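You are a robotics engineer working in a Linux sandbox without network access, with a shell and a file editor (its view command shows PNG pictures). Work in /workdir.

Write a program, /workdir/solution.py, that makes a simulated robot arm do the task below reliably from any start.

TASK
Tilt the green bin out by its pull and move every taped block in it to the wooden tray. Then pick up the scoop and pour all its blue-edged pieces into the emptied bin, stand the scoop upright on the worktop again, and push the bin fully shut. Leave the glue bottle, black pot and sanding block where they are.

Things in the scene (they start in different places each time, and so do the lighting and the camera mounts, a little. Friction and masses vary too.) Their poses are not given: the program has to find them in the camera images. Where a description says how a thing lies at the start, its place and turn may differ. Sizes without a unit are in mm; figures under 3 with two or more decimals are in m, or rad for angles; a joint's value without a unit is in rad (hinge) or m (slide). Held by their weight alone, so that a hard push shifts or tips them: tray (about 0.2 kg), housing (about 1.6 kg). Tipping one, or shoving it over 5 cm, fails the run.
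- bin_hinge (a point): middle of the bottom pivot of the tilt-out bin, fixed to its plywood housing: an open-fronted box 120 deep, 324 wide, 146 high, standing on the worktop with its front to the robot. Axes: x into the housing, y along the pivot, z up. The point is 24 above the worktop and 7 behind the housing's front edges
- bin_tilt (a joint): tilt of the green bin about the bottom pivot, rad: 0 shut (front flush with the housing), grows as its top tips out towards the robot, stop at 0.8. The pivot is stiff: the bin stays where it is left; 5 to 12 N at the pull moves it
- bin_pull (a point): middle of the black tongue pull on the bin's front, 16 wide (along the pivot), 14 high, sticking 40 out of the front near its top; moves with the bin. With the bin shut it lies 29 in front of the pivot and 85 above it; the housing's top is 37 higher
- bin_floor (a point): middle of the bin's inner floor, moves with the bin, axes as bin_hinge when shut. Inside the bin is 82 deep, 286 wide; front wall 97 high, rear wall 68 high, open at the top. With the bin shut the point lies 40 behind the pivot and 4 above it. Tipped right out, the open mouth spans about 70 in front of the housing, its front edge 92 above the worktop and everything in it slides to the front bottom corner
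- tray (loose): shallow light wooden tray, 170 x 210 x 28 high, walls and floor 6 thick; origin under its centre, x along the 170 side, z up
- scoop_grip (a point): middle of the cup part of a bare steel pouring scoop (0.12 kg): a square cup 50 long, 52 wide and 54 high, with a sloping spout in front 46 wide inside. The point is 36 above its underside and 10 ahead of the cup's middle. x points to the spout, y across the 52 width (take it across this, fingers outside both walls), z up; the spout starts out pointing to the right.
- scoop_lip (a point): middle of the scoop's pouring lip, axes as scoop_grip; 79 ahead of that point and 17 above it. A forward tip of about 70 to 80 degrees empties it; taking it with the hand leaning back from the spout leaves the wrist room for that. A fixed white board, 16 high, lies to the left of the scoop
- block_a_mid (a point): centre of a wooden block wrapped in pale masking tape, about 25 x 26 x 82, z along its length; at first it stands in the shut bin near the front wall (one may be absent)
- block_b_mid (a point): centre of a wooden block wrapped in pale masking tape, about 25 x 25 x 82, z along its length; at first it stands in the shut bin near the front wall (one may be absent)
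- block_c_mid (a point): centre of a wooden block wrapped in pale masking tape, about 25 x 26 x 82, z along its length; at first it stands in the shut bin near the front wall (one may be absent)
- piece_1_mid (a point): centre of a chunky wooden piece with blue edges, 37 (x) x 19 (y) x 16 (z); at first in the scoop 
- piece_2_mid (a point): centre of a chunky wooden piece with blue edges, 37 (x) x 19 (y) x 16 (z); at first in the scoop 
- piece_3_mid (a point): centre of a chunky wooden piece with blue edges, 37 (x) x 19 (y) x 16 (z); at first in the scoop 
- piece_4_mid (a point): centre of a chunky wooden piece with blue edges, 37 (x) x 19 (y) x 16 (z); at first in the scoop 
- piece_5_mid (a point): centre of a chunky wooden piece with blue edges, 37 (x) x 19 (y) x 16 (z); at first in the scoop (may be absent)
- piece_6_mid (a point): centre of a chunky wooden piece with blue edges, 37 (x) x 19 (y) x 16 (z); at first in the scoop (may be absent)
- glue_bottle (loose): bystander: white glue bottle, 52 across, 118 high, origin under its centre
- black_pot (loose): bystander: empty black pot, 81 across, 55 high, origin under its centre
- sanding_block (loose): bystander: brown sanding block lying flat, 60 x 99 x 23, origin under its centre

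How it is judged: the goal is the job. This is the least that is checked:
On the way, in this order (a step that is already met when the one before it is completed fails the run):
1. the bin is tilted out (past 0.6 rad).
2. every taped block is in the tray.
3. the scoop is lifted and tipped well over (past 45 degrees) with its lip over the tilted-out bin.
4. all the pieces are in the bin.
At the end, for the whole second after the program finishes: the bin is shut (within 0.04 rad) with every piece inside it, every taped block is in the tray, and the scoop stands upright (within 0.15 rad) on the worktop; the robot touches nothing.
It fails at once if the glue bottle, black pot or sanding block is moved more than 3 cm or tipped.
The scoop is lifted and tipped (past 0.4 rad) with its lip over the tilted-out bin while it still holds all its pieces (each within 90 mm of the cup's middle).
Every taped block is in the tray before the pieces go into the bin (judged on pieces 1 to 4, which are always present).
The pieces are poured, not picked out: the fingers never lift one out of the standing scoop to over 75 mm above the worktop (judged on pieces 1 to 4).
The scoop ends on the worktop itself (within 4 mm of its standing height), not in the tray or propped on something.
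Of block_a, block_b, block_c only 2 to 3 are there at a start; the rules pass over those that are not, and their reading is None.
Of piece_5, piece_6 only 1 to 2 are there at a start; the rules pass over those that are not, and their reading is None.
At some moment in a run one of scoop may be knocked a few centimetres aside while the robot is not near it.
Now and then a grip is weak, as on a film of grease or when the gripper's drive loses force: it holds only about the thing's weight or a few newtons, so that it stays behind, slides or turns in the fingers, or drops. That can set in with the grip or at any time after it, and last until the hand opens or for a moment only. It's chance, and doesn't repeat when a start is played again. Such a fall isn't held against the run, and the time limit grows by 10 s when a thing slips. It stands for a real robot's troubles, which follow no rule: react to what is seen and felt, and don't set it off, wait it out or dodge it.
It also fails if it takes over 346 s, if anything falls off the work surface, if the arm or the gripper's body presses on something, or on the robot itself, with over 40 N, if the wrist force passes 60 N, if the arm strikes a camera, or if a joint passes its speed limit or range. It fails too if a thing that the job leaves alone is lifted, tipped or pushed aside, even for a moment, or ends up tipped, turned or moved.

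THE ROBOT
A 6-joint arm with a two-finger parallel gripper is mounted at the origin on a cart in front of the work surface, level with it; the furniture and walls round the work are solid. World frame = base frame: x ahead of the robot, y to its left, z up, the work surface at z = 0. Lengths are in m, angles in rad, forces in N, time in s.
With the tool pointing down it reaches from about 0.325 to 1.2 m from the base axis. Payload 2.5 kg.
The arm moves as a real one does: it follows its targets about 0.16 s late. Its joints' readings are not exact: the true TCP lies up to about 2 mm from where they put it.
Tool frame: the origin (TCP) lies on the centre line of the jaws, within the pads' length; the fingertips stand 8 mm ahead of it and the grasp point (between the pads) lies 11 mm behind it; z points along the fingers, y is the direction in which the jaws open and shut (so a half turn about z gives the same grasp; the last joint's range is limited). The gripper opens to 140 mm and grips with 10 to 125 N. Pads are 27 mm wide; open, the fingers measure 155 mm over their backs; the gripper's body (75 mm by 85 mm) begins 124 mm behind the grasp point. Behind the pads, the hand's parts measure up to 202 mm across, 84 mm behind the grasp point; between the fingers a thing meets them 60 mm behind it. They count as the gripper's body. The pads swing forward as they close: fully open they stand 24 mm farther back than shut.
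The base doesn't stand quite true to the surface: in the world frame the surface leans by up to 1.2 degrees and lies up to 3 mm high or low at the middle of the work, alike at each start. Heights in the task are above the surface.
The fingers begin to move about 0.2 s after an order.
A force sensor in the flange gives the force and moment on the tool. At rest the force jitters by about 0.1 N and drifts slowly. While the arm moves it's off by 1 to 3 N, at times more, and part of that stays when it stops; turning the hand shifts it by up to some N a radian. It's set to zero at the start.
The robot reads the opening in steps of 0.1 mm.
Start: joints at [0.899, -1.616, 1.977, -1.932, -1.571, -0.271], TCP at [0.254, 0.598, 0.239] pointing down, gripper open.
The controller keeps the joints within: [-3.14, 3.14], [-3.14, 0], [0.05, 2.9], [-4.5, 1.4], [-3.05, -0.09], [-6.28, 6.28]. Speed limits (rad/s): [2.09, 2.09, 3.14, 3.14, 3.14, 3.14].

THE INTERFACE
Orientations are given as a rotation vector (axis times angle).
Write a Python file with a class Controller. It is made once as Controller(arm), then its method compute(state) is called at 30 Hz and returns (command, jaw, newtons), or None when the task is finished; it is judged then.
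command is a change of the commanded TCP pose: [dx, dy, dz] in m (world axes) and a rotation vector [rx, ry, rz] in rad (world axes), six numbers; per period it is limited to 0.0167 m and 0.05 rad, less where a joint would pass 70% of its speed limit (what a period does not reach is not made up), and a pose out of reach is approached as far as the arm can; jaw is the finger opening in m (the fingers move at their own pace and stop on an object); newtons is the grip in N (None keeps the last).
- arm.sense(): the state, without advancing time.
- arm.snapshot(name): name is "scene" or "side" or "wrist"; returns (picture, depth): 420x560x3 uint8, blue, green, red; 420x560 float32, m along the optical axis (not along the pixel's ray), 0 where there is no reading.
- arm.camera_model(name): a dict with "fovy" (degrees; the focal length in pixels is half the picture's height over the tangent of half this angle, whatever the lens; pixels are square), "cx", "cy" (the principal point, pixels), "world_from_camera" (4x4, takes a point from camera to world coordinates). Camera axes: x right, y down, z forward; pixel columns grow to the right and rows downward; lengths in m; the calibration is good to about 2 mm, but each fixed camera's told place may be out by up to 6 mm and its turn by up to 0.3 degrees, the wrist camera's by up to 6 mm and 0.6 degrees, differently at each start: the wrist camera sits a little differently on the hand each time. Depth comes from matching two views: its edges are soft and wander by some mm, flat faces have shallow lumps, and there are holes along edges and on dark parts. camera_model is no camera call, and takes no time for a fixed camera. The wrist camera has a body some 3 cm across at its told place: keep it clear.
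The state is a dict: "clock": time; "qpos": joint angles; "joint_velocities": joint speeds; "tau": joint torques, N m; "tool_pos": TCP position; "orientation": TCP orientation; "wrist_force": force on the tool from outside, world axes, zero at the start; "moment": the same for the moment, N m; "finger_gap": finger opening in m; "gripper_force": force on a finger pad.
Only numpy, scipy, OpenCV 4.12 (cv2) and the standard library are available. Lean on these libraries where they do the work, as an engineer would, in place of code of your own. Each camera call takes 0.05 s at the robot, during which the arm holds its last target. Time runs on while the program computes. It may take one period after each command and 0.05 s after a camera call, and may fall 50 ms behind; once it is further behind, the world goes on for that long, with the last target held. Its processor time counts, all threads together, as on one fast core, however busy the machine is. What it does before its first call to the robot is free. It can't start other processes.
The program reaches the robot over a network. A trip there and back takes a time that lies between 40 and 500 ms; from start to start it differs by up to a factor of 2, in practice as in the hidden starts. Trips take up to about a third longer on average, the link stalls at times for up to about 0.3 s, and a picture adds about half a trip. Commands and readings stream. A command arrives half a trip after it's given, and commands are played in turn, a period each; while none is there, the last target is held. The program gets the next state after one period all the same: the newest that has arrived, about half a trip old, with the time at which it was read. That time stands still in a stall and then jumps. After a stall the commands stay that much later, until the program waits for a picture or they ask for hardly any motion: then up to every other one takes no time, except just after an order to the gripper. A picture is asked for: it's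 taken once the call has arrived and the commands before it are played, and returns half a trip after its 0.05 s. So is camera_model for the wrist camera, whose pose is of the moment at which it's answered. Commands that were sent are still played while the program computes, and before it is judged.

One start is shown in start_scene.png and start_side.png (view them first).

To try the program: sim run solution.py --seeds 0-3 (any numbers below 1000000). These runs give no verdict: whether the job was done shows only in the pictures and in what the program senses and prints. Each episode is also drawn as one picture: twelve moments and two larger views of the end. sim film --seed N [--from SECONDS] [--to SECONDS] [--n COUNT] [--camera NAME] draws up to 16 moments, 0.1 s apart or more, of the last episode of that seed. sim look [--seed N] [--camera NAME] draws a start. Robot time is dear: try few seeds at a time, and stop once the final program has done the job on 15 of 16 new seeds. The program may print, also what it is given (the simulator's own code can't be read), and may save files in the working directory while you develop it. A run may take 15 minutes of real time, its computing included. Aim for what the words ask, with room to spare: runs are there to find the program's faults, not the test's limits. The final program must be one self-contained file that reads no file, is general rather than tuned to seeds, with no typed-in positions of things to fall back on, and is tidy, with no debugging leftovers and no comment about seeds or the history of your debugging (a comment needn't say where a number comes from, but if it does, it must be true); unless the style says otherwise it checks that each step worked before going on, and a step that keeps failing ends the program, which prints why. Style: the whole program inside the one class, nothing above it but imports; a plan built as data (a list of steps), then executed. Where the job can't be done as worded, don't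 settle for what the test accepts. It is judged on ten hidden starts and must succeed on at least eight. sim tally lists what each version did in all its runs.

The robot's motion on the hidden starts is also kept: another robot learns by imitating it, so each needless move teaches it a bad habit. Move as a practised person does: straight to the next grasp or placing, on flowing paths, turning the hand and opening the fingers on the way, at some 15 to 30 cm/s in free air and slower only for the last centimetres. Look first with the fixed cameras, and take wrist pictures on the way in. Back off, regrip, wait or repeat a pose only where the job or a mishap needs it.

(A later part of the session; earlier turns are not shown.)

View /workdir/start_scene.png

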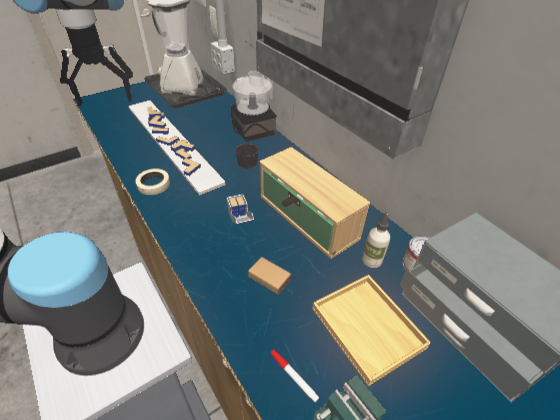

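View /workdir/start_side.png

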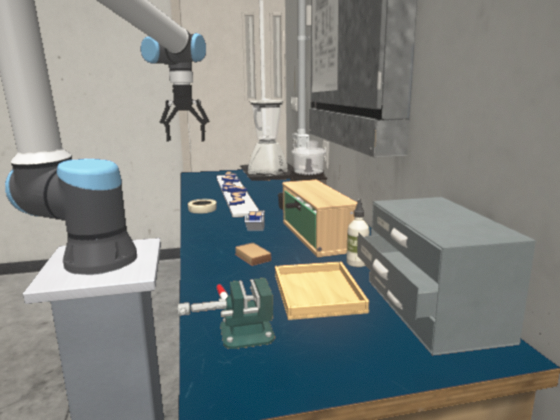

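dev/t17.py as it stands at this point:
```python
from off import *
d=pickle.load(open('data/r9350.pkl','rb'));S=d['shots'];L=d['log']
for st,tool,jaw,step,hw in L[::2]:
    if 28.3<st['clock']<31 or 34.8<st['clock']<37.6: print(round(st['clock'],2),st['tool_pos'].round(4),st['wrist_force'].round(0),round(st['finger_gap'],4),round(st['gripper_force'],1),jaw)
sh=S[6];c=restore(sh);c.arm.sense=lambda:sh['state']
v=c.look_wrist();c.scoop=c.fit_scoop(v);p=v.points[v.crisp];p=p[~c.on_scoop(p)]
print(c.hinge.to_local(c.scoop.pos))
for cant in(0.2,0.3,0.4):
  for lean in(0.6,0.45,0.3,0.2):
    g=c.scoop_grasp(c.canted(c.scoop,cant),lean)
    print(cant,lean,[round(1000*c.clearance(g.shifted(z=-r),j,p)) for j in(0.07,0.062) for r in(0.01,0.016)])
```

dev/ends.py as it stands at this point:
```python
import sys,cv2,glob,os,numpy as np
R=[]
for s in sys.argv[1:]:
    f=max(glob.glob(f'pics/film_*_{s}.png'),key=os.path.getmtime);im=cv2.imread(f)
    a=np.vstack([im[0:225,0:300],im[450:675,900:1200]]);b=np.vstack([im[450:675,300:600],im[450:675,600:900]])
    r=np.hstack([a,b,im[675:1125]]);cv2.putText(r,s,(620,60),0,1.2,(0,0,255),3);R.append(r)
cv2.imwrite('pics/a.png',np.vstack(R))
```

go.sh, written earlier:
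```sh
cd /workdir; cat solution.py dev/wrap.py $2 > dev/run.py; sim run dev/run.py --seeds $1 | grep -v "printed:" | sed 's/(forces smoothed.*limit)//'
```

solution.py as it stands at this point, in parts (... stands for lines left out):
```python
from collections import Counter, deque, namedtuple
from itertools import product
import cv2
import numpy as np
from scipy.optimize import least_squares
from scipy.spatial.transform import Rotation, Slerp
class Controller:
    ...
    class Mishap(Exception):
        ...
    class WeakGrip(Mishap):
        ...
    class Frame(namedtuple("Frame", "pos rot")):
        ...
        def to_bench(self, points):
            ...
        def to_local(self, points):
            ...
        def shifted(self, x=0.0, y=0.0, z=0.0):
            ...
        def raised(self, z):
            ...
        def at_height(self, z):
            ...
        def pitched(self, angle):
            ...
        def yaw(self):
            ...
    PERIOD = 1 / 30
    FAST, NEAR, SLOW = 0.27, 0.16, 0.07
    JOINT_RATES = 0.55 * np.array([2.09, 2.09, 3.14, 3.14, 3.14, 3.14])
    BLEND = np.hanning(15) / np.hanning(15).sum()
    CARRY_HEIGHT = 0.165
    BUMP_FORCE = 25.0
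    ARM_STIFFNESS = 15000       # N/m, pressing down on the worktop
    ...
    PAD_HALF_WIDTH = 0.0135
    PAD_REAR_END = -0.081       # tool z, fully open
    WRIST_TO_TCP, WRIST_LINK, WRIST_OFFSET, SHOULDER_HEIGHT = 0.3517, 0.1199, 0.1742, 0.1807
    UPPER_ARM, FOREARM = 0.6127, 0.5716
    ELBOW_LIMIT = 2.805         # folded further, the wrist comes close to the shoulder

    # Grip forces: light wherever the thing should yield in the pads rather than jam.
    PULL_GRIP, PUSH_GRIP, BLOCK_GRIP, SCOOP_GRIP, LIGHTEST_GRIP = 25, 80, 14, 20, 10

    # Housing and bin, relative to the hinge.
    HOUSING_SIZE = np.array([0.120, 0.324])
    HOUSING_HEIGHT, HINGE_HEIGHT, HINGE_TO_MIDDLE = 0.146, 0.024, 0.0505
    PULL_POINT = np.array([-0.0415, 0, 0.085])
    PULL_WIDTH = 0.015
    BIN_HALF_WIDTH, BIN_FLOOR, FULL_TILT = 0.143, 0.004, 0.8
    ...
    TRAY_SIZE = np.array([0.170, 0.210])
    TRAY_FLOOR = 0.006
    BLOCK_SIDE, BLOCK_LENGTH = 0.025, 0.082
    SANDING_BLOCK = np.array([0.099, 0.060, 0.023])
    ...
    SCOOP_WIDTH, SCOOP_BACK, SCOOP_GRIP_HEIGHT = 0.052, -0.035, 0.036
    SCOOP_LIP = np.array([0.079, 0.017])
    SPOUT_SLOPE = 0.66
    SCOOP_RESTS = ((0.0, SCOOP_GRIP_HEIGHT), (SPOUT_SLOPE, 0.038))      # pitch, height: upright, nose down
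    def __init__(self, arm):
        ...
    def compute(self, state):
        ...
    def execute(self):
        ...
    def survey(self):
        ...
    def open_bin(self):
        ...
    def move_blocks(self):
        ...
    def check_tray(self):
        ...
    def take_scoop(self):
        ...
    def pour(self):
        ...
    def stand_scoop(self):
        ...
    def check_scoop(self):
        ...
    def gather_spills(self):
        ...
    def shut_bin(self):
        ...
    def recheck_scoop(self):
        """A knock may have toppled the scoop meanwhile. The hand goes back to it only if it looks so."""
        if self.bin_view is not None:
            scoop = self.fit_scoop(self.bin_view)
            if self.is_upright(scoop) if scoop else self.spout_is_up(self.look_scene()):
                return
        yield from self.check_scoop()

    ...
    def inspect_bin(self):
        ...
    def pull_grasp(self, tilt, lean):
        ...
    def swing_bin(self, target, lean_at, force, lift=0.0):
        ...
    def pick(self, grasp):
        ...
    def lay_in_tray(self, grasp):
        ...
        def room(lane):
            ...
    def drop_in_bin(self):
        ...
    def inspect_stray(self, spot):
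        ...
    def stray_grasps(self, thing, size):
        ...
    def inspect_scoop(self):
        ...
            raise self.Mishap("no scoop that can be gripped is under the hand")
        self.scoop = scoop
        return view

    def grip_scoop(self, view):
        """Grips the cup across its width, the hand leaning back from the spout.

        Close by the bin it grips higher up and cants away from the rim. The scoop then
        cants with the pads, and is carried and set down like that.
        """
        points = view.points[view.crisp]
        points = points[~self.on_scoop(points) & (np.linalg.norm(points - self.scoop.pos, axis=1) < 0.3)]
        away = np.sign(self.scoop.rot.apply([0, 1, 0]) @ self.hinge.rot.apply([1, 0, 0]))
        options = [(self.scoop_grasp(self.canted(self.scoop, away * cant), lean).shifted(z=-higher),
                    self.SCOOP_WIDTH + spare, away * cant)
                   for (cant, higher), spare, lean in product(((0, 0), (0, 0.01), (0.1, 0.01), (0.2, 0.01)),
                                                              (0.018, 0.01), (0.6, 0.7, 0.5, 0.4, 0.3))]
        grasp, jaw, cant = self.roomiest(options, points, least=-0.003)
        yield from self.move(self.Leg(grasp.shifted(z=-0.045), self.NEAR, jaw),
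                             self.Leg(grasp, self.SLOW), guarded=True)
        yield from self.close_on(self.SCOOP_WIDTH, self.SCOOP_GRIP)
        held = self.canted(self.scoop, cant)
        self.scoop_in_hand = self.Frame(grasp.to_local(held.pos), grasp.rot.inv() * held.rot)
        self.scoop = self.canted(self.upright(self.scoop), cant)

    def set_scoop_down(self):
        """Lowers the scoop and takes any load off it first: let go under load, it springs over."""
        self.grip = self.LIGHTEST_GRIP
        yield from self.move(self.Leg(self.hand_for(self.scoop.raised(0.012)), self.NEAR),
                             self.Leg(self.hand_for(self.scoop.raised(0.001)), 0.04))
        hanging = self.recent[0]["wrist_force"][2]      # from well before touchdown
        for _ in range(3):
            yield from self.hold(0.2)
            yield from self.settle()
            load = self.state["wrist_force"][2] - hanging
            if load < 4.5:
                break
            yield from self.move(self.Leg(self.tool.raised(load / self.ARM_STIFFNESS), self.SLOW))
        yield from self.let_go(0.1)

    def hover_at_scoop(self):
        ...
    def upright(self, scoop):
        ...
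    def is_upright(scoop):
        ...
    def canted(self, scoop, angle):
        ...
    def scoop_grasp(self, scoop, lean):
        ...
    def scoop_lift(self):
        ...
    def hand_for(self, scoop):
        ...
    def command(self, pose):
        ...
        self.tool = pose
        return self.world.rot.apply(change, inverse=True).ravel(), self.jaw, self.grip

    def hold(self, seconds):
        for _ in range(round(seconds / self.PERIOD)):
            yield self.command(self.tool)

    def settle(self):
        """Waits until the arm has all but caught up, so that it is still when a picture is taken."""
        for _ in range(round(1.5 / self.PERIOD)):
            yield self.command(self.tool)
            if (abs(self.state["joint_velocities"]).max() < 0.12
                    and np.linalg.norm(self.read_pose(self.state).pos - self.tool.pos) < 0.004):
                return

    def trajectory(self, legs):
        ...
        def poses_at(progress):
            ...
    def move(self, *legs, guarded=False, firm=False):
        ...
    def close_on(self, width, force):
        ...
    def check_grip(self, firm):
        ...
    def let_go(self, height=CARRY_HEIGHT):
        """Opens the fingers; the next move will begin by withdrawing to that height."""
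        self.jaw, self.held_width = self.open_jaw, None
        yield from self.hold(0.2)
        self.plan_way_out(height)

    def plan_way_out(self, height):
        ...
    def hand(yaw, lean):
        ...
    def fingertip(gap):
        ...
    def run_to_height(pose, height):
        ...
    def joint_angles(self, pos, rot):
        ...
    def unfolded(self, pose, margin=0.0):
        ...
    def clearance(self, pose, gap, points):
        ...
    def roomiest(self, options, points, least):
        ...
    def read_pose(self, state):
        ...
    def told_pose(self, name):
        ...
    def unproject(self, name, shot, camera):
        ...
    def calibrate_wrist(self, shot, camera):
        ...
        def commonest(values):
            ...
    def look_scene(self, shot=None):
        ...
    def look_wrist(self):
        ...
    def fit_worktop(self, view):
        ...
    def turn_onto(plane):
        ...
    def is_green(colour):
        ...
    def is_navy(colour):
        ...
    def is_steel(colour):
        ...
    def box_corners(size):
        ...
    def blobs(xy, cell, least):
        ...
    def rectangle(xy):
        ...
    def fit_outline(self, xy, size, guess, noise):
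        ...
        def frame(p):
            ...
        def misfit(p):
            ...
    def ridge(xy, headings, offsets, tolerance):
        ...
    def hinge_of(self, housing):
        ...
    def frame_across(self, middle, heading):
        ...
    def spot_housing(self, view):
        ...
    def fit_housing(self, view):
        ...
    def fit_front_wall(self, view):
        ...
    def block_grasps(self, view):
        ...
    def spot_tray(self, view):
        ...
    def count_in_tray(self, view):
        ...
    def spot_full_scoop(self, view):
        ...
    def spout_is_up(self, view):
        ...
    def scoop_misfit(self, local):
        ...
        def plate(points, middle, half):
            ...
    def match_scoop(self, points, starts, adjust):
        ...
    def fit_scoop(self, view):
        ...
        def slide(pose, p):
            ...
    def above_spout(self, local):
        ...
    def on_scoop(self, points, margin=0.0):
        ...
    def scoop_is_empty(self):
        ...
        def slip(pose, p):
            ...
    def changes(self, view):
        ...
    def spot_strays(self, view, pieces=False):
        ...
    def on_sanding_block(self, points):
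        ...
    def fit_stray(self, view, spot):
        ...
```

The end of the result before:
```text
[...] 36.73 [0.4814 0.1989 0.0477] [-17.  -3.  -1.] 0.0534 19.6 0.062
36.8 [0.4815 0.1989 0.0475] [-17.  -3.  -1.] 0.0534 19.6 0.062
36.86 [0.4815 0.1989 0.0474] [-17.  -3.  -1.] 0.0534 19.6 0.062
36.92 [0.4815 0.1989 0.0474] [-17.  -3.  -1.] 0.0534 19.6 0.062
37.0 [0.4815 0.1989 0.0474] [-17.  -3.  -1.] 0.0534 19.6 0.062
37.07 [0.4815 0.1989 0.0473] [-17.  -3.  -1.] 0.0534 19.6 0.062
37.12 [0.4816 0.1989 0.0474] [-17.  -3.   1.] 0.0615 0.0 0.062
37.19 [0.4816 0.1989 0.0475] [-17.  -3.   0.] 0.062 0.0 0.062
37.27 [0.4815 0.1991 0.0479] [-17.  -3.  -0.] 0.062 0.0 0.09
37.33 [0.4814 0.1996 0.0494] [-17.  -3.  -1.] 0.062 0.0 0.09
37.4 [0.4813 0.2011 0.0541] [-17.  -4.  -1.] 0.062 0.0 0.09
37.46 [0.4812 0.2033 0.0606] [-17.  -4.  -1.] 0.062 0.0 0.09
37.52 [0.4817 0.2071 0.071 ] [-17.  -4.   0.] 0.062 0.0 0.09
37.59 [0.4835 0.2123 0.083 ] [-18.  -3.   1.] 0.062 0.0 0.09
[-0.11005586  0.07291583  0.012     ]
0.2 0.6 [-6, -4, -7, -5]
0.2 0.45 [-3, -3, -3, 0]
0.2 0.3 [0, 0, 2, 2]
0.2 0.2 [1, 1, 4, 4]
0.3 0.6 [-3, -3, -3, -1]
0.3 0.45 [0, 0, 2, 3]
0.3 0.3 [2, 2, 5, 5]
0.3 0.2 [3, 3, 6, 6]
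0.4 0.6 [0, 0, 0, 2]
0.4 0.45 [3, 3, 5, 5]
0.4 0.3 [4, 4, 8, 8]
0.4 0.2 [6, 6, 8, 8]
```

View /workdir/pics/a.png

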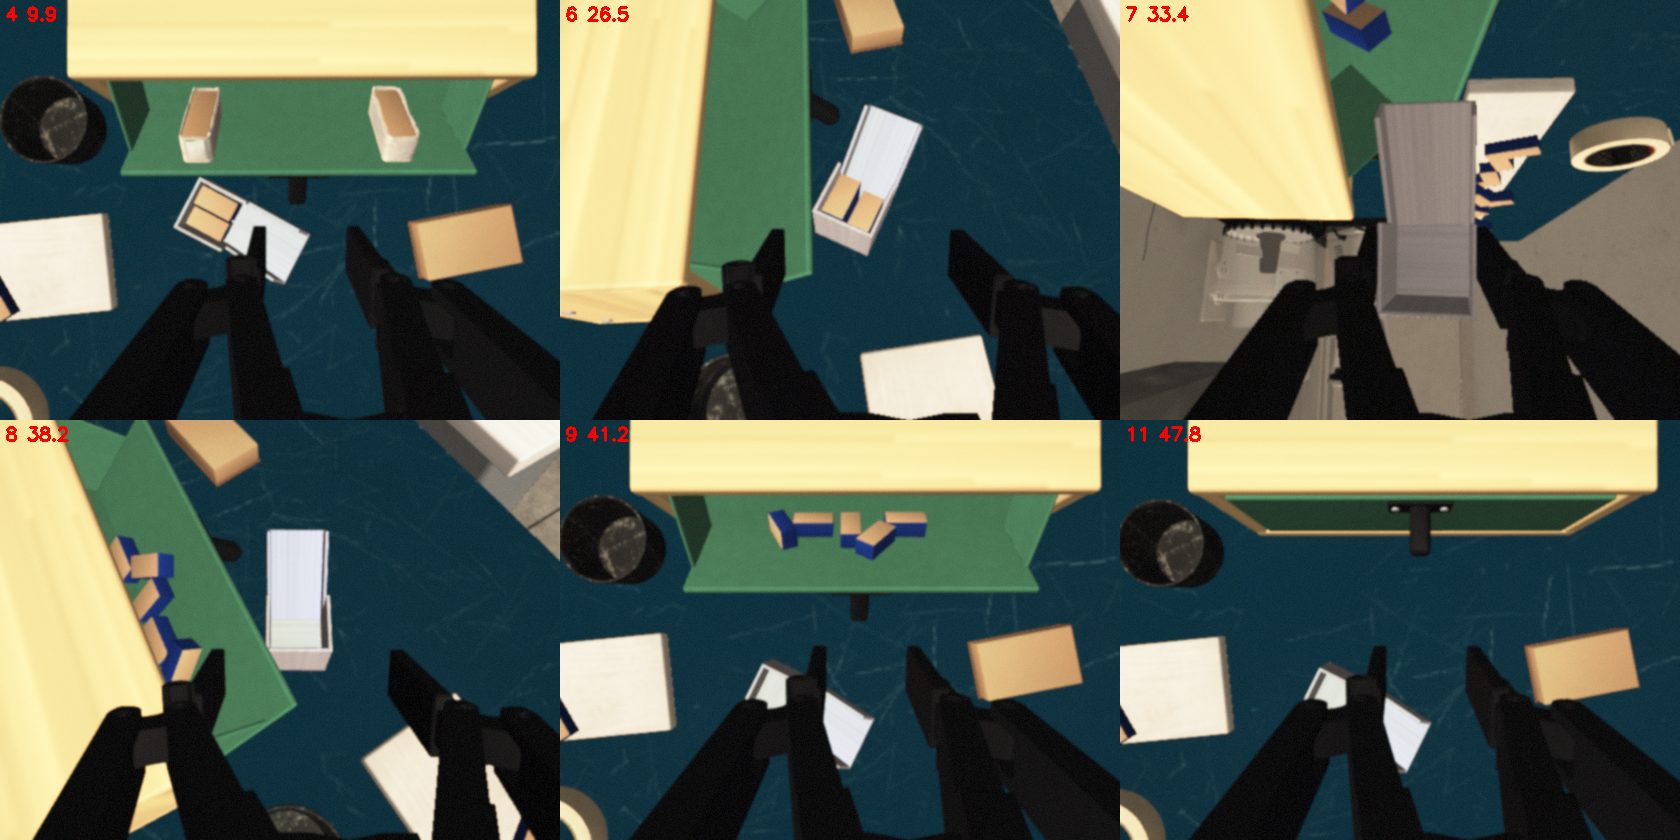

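```bash
cd /workdir && python3 - <<'E'
s=open('solution.py').read()
def rep(a,b):
    global s
    assert s.count(a)==1,a
    s=s.replace(a,b)
rep('''        yield from self.move(self.Leg(grasp.shifted(z=-0.045), self.NEAR, jaw),
                             self.Leg(grasp, self.SLOW), guarded=True)
''','''        yield from self.move(self.Leg(grasp.shifted(z=-0.1), self.NEAR, jaw),
                             self.Leg(grasp.shifted(z=-0.04), self.NEAR),
                             self.Leg(grasp, self.SLOW), guarded=True)
''')
rep('''        points = points[~self.on_scoop(points) & (np.linalg.norm(points - self.scoop.pos, axis=1) < 0.3)]
''','''        points = points[~self.on_scoop(points) & (abs(self.scoop.to_local(points)[:, 1]) < 0.12)]
''')
rep('''        options = [(self.scoop_grasp(self.canted(self.scoop, away * cant), lean).shifted(z=-higher),
                    self.SCOOP_WIDTH + spare, away * cant)
                   for (cant, higher), spare, lean in product(((0, 0), (0, 0.01), (0.1, 0.01), (0.2, 0.01)),
                                                              (0.018, 0.01), (0.6, 0.7, 0.5, 0.4, 0.3))]
''','''        holds = [(0, 0)] + [(away * cant, 0.01) for cant in (0, 0.1, 0.2, 0.28)]
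        options = [(self.scoop_grasp(self.canted(self.scoop, cant), lean).shifted(z=-higher),
                    self.SCOOP_WIDTH + spare, cant)
                   for (cant, higher), spare, lean in product(holds, (0.018, 0.01), (0.6, 0.7, 0.45, 0.3))]
''')
rep("yield from self.let_go(0.1)","yield from self.let_go(0.12)")
rep('''            if self.is_upright(scoop) if scoop else self.spout_is_up(self.look_scene()):
                return
''','''            plausible = scoop and np.cos(scoop.yaw - self.scoop.yaw) > 0.3      # half hidden, it can fit reversed
            if self.is_upright(scoop) if plausible else self.spout_is_up(self.look_scene()):
                return
''')
open('solution.py','w').write(s)
E
awk 'length>120{print NR}' solution.py; bash dev/go.sh 23 | sed 's/dT\[[^]]*\] //g'; sed -i 's/28.3<st/27.8<st/;s/L\[::2\]/L[::4]/' dev/t17.py; python3 dev/t17.py | head -50
```

```text
seed 23: ran (50.46 s, 0.55 s of it while the program computed)
  peaks : {'wrist_N': 19.35, 'joint_speed': 0.56}
    Done.
    id 9350 [survey 0.0] [tilt the bin out 0.0] H(0.5838,0.1153,-0.102) tilt -0.004/-6.5 clr 4 gap 14.6 H(0.5838,0.1148,-0.100) tilt 0.788/-0.4 [move the blocks 9.9] blocks [27, 26] gap 25.0 gap 24.6 [check the tray 23.1] tray 2 0.00 [take the scoop 26.5] S(0.482,0.198,-2.13,up 1.00) room 39:4 gap 55.4 [pour 29.8] empty True moved [0. 0. 0.] 0.00 []  [stand the scoop 33.4] [check the scoop 36.9] S(0.482,0.198,-2.14,up 1.00) [gather spills 38.4] H(0.5839,0.1151,-0.101) tilt 0.788/-0.4 [shut the bin 41.4] clr 36 gap 14.6 H(0.5874,0.1143,-0.100) tilt -0.004/-6.4 [recheck the scoop 47.9] S(0.388,0.150,1.13,up 0.79)
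    peaks {'tilt the bin out': 24, 'move the blocks': 16, 'check the tray': 18, 'take the scoop': 19, 'pour': 21, 'stand the scoop': 25, 'check the scoop': 26, 'gather spills': 18, 'shut the bin': 16, 'recheck the scoop': 10}
seed 23 drawn, picture: /workdir/pics/film_72_23.png
1 run
27.89 [0.4945 0.269  0.1386] [-16.  -6.   3.] 0.09 0.0 0.062
28.03 [0.4939 0.2679 0.1385] [-15.  -6.   2.] 0.0739 0.0 0.062
28.16 [0.4916 0.2635 0.138 ] [-15.  -4.   2.] 0.062 0.0 0.062
28.3 [0.487  0.2546 0.1373] [-16.  -4.   2.] 0.062 0.0 0.062
28.43 [0.482  0.2448 0.1359] [-17.  -4.   1.] 0.062 0.0 0.062
28.57 [0.4787 0.2358 0.1303] [-18.  -4.   1.] 0.062 0.0 0.062
28.7 [0.4779 0.2274 0.1167] [-17.  -4.   0.] 0.062 0.0 0.062
28.83 [0.4786 0.2196 0.0989] [-17.  -3.   1.] 0.062 0.0 0.062
28.97 [0.4794 0.2131 0.083 ] [-17.  -2.  -1.] 0.062 0.0 0.062
29.09 [0.4802 0.2087 0.0722] [-17.  -3.  -0.] 0.062 0.0 0.062
29.23 [0.4808 0.2048 0.0624] [-17.  -3.   0.] 0.062 0.0 0.062
29.36 [0.4813 0.2015 0.0543] [-17.  -3.   0.] 0.062 0.0 0.0
29.49 [0.4817 0.1987 0.0474] [-18.  -2.   0.] 0.062 0.6 0.0
29.62 [0.4818 0.1973 0.0439] [-18.  -3.   0.] 0.062 0.6 0.0
29.76 [0.4819 0.197  0.0431] [-18.  -3.   1.] 0.062 0.7 0.0
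29.9 [0.4823 0.197  0.0433] [-19.  -3.   7.] 0.0554 19.5 0.0
30.03 [0.4822 0.197  0.0433] [-19.  -3.   7.] 0.0554 19.5 0.0
30.16 [0.4823 0.197  0.0433] [-19.  -3.   7.] 0.0554 19.5 0.0
30.29 [0.4822 0.197  0.0434] [-17.  -3.   2.] 0.0553 19.3 0.0
30.42 [0.4816 0.197  0.045 ] [-17.  -3.  -2.] 0.0551 19.2 0.0
30.56 [0.478  0.1971 0.0516] [-16.  -3.  -3.] 0.0551 19.2 0.0
30.69 [0.4679 0.198  0.0626] [-17.  -3.  -4.] 0.0551 19.2 0.0
30.83 [0.4568 0.1986 0.0826] [-19.  -3.  -4.] 0.0551 19.2 0.0
30.96 [0.453  0.1986 0.1099] [-17.  -3.  -2.] 0.0551 19.2 0.0
34.81 [0.5256 0.2015 0.1771] [-16.  -4.  -4.] 0.0544 19.4 0.0
34.94 [0.5161 0.2013 0.1756] [-16.  -4.  -4.] 0.0544 19.4 0.0
35.07 [0.5072 0.2009 0.1743] [-15.  -5.  -3.] 0.0544 19.3 0.0
35.2 [0.4978 0.2002 0.173 ] [-16.  -4.  -2.] 0.0544 19.3 0.0
35.33 [0.4885 0.1995 0.1719] [-16.  -4.  -3.] 0.0544 19.3 0.0
35.47 [0.4793 0.1988 0.1711] [-17.  -3.  -2.] 0.0544 19.3 0.0
35.6 [0.47   0.1981 0.1703] [-17.  -3.  -2.] 0.0544 19.3 0.0
35.74 [0.4607 0.1976 0.1681] [-17.  -3.  -3.] 0.0544 19.3 0.0
35.87 [0.4553 0.198  0.1583] [-16.  -2.   1.] 0.0544 19.3 0.0
36.0 [0.453  0.1987 0.1333] [-18.  -3.  -1.] 0.0544 19.3 0.0
36.12 [0.4534 0.199  0.1035] [-17.  -3.  -2.] 0.0544 19.3 0.0
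36.27 [0.4603 0.1985 0.0766] [-17.  -3.  -3.] 0.0544 19.3 0.0
36.39 [0.4712 0.1976 0.0624] [-17.  -4.  -2.] 0.0544 19.3 0.0
36.54 [0.4796 0.197  0.0525] [-16.  -3.  -1.] 0.0544 19.3 0.0
36.67 [0.4815 0.1969 0.0473] [-16.  -3.  -2.] 0.0544 19.3 0.0
36.81 [0.4819 0.1968 0.0449] [-20.  -4.  10.] 0.0544 22.0 0.062
36.93 [0.4825 0.1969 0.0447] [-21.  -5.  14.] 0.0544 23.3 0.062
37.08 [0.4826 0.197  0.0447] [-21.  -5.  15.] 0.0544 23.5 0.062
37.21 [0.4827 0.1969 0.0447] [-21.  -4.  15.] 0.0544 23.6 0.062
37.33 [0.4819 0.197  0.044 ] [-19.  -2.   0.] 0.062 0.9 0.062
37.46 [0.4816 0.1975 0.0453] [-18.  -3.  -1.] 0.062 0.6 0.09
[-0.10989126  0.07282026  0.012     ]
0.2 0.6 [-6, -4, -7, -4]
0.2 0.45 [-3, -3, -2, -1]
0.2 0.3 [-1, -1, 1, 1]
0.2 0.2 [0, 0, 3, 3]
```

```bash
cd /workdir && python3 - <<'E'
import pickle,numpy as np,glob
for i in (8645,9316,7688,9320):
    L=pickle.load(open(f'data/r{i}.pkl','rb'))['log']
    R=[l for l in L if l[3] in('stand the scoop','check the scoop')]
    k=next(n for n,l in enumerate(R) if l[2]>0)
    print(i,[(round(l[0]['tool_pos'][2]*1000,1),round(l[0]['wrist_force'][2]),round(l[0]['gripper_force'])) for l in R[k-24:k+24:3]])
E
```

```text
8645 [(np.float64(148.4), 3, 22), (np.float64(128.1), 4, 22), (np.float64(104.0), 2, 22), (np.float64(81.5), 2, 22), (np.float64(59.1), 1, 22), (np.float64(46.2), 1, 22), (np.float64(37.1), 2, 22), (np.float64(32.9), 2, 22), (np.float64(30.1), 3, 22), (np.float64(29.2), 2, 22), (np.float64(28.9), 2, 22), (np.float64(28.8), 2, 22), (np.float64(28.8), 2, 22), (np.float64(28.9), 4, 0), (np.float64(29.1), 3, 0), (np.float64(31.0), 2, 0)]
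9316 [(np.float64(142.1), 2, 23), (np.float64(120.4), 1, 23), (np.float64(97.6), 0, 23), (np.float64(72.2), 0, 23), (np.float64(55.4), 0, 23), (np.float64(43.4), 0, 23), (np.float64(36.6), 1, 23), (np.float64(32.5), 1, 23), (np.float64(30.8), 1, 23), (np.float64(30.2), 1, 23), (np.float64(30.0), 1, 23), (np.float64(29.9), 1, 23), (np.float64(29.9), 1, 23), (np.float64(30.0), 2, 0), (np.float64(30.4), 2, 0), (np.float64(32.8), 1, 0)]
7688 [(np.float64(139.9), 0, 23), (np.float64(118.0), -1, 23), (np.float64(91.1), -3, 23), (np.float64(68.1), -2, 23), (np.float64(50.7), -3, 23), (np.float64(39.9), -3, 23), (np.float64(34.1), -3, 23), (np.float64(30.5), -2, 23), (np.float64(28.8), -2, 23), (np.float64(28.1), -2, 23), (np.float64(28.0), 0, 23), (np.float64(28.0), 0, 23), (np.float64(28.0), 0, 0), (np.float64(28.0), -1, 0), (np.float64(28.8), -1, 0), (np.float64(32.7), -2, 0)]
9320 [(np.float64(160.9), -2, 21), (np.float64(149.4), -2, 22), (np.float64(129.4), -4, 22), (np.float64(105.0), -3, 22), (np.float64(80.7), -5, 22), (np.float64(60.9), -4, 22), (np.float64(47.8), -4, 22), (np.float64(40.2), -3, 22), (np.float64(35.8), -4, 22), (np.float64(33.6), -4, 22), (np.float64(32.7), -4, 22), (np.float64(32.5), -3, 22), (np.float64(32.4), -4, 22), (np.float64(32.5), -2, 0), (np.float64(32.6), -2, 0), (np.float64(34.0), -3, 0)]
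```

```bash
cd /workdir && python3 - <<'E'
s=open('solution.py').read()
def rep(a,b):
    global s
    assert s.count(a)==1,a
    s=s.replace(a,b)
rep("SCOOP_GRIP, LIGHTEST_GRIP = 25, 80, 14, 20, 10","SCOOP_GRIP = 25, 80, 14, 20")
rep("        self.grip = self.LIGHTEST_GRIP\n","")
rep('''            yield from self.hold(0.2)
            yield from self.settle()
            load''','''            yield from self.hold(0.2)
            yield from self.settle(joint_rate=0.015)
            load''')
rep('''    def settle(self):
        """Waits until the arm has all but caught up, so that it is still when a picture is taken."""''','''    def settle(self, joint_rate=0.12):
        """Waits until the arm has all but caught up with its target."""''')
rep('''.max() < 0.12
''','''.max() < joint_rate
''')
rep('''        Close by the bin it grips higher up and cants away from the rim. The scoop then
        cants with the pads, and is carried and set down like that.
''','''        Close by the bin it grips higher up and cants away from the rim. The scoop follows
        about half of that cant, and is carried and set down like that.
''')
rep("held = self.canted(self.scoop, cant)","held = self.canted(self.scoop, cant / 2)")
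rep("self.canted(self.upright(self.scoop), cant)","self.canted(self.upright(self.scoop), cant / 2)")
open('solution.py','w').write(s)
E
bash dev/go.sh 23-26 | sed 's/dT\[[^]]*\] //g'; python3 dev/ends.py 23 24 25 26;python3 dev/t17.py | sed -n 36,46p
```

View /workdir/pics/a.png

```text
seed 23: ran (50.41 s, 0.34 s of it while the program computed)
  peaks : {'wrist_N': 19.62, 'joint_speed': 0.56}
    Done.
    id 9350 [survey 0.0] [tilt the bin out 0.0] H(0.5841,0.1153,-0.101) tilt -0.000/-6.3 clr 4 gap 14.6 H(0.5845,0.1144,-0.099) tilt 0.792/-0.4 [move the blocks 10.0] blocks [28, 26] gap 25.0 gap 24.6 [check the tray 23.1] tray 2 0.00 [take the scoop 26.5] S(0.481,0.198,-2.13,up 1.00) room 39:5 gap 55.4 [pour 29.9] empty True moved [ 1.3 -0.  -4.3] 0.03 []  [stand the scoop 33.5] [check the scoop 37.0] S(0.483,0.199,-2.14,up 1.00) [gather spills 38.5] H(0.5839,0.1148,-0.100) tilt 0.784/-0.4 [shut the bin 41.5] clr 35 gap 14.5 H(0.5869,0.1139,-0.099) tilt -0.004/-5.9 [recheck the scoop 47.9] S(0.392,0.150,1.16,up 0.79)
    peaks {'tilt the bin out': 24, 'move the blocks': 13, 'check the tray': 18, 'take the scoop': 19, 'pour': 21, 'stand the scoop': 19, 'check the scoop': 20, 'gather spills': 18, 'shut the bin': 16, 'recheck the scoop': 10}
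seed 24: ran (45.83 s, 0.24 s of it while the program computed)
  peaks : {'wrist_N': 20.87, 'joint_speed': 0.56}
    Done.
    id 9705 [survey 0.0] [tilt the bin out 0.0] H(0.5824,0.0110,0.002) tilt -0.000/-4.6 clr 58 gap 14.5 H(0.5827,0.0116,0.003) tilt 0.792/0.8 [move the blocks 9.4] blocks [26, 25] gap 24.8 gap 24.6 [check the tray 20.3] tray 2 0.00 [take the scoop 23.9] S(0.425,0.227,-1.91,up 1.00) room 0:42 gap 51.5 [pour 26.7] empty True moved [ 1.4  0.  -0.1] 0.01 []  [stand the scoop 30.8] [check the scoop 33.9] S(0.426,0.228,-1.91,up 1.00) [gather spills 35.1] H(0.5832,0.0115,0.004) tilt 0.784/0.1 [shut the bin 38.0] clr 62 gap 14.5 H(0.5836,0.0113,0.003) tilt -0.000/-4.5 [recheck the scoop 44.0] S(0.362,0.246,-2.04,up 1.00)
    peaks {'tilt the bin out': 22, 'move the blocks': 6, 'check the tray': 9, 'take the scoop': 8, 'pour': 9, 'stand the scoop': 9, 'check the scoop': 8, 'gather spills': 9, 'shut the bin': 10, 'recheck the scoop': 4}
seed 25: ran (53.98 s, 0.25 s of it while the program computed)
  peaks : {'wrist_N': 20.05, 'joint_speed': 0.57}
    Done.
    id 9124 [survey 0.0] [tilt the bin out 0.0] H(0.6555,0.0091,0.001) tilt 0.004/-6.4 clr 44 gap 14.6 H(0.6557,0.0089,0.002) tilt 0.796/-0.4 [move the blocks 10.0] blocks [28, 25, 26] gap 25.2 gap 24.8 gap 25.0 [check the tray 28.3] tray 3 0.00 [take the scoop 31.8] S(0.488,0.195,-1.39,up 1.00) room 0:52 gap 51.5 [pour 34.6] empty True moved [ 0.6 -0.  -2.9] 0.02 []  [stand the scoop 38.6] [check the scoop 41.9] S(0.489,0.197,-1.38,up 1.00) [gather spills 43.2] H(0.6556,0.0091,0.001) tilt 0.792/-0.5 [shut the bin 45.7] clr 46 gap 14.6 H(0.6590,0.0086,0.003) tilt -0.000/-6.4 [recheck the scoop 52.1] S(0.488,0.195,-1.38,up 1.00)
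    peaks {'tilt the bin out': 21, 'move the blocks': 11, 'check the tray': 3, 'take the scoop': 2, 'pour': 5, 'stand the scoop': 3, 'check the scoop': 2, 'gather spills': 4, 'shut the bin': 10, 'recheck the scoop': 1}
seed 26: ran (54.26 s, 0.36 s of it while the program computed)
  peaks : {'wrist_N': 20.58, 'joint_speed': 0.56}
    Done.
    id 8352 [survey 0.0] [tilt the bin out 0.0] H(0.5786,0.0207,0.042) tilt -0.004/-6.4 clr 58 gap 14.6 H(0.5784,0.0202,0.045) tilt 0.792/-0.4 [move the blocks 9.8] blocks [27, 24, 25] gap 24.9 gap 24.9 gap 25.0 [check the tray 27.8] tray 3 0.00 [take the scoop 31.2] S(0.469,0.221,-1.37,up 1.00) room 0:42 gap 51.5 [pour 34.2] empty True moved [ 0.8 -0.   0.3] 0.00 []  [stand the scoop 38.3] [check the scoop 41.8] S(0.468,0.222,-1.36,up 1.00) [gather spills 43.1] H(0.5785,0.0202,0.044) tilt 0.804/0.2 [shut the bin 45.7] clr 56 gap 14.6 H(0.5818,0.0195,0.045) tilt -0.004/-6.3 [recheck the scoop 52.2] S(0.472,0.220,-1.39,up 1.00)
    peaks {'tilt the bin out': 24, 'move the blocks': 14, 'check the tray': 4, 'take the scoop': 3, 'pour': 10, 'stand the scoop': 4, 'check the scoop': 3, 'gather spills': 3, 'shut the bin': 13, 'recheck the scoop': 0}
seed 23 drawn, picture: /workdir/pics/film_76_23.png
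seed 24 drawn, picture: /workdir/pics/film_76_24.png
seed 25 drawn, picture: /workdir/pics/film_76_25.png
seed 26 drawn, picture: /workdir/pics/film_76_26.png
4 run
36.35 [0.4734 0.1988 0.064 ] [-16.  -4.  -2.] 0.0541 19.4 0.0
36.48 [0.4796 0.1983 0.056 ] [-17.  -3.  -1.] 0.0541 19.4 0.0
36.61 [0.4811 0.1982 0.0513] [-17.  -3.  -2.] 0.0541 19.4 0.0
36.74 [0.4814 0.1983 0.0489] [-17.  -3.  -1.] 0.0541 19.4 0.0
36.88 [0.4815 0.1983 0.0483] [-17.  -3.  -2.] 0.0541 19.4 0.062
37.01 [0.4815 0.1983 0.0482] [-17.  -3.  -1.] 0.0541 19.4 0.062
37.14 [0.4815 0.1983 0.0482] [-17.  -3.  -1.] 0.0541 19.4 0.062
37.27 [0.4815 0.1983 0.0482] [-17.  -4.  -1.] 0.0541 19.4 0.062
37.42 [0.4816 0.1984 0.0483] [-17.  -3.  -0.] 0.062 0.0 0.062
37.54 [0.4813 0.199  0.0501] [-16.  -4.  -1.] 0.062 0.0 0.09
[-0.11106913  0.07339132  0.012     ]
```

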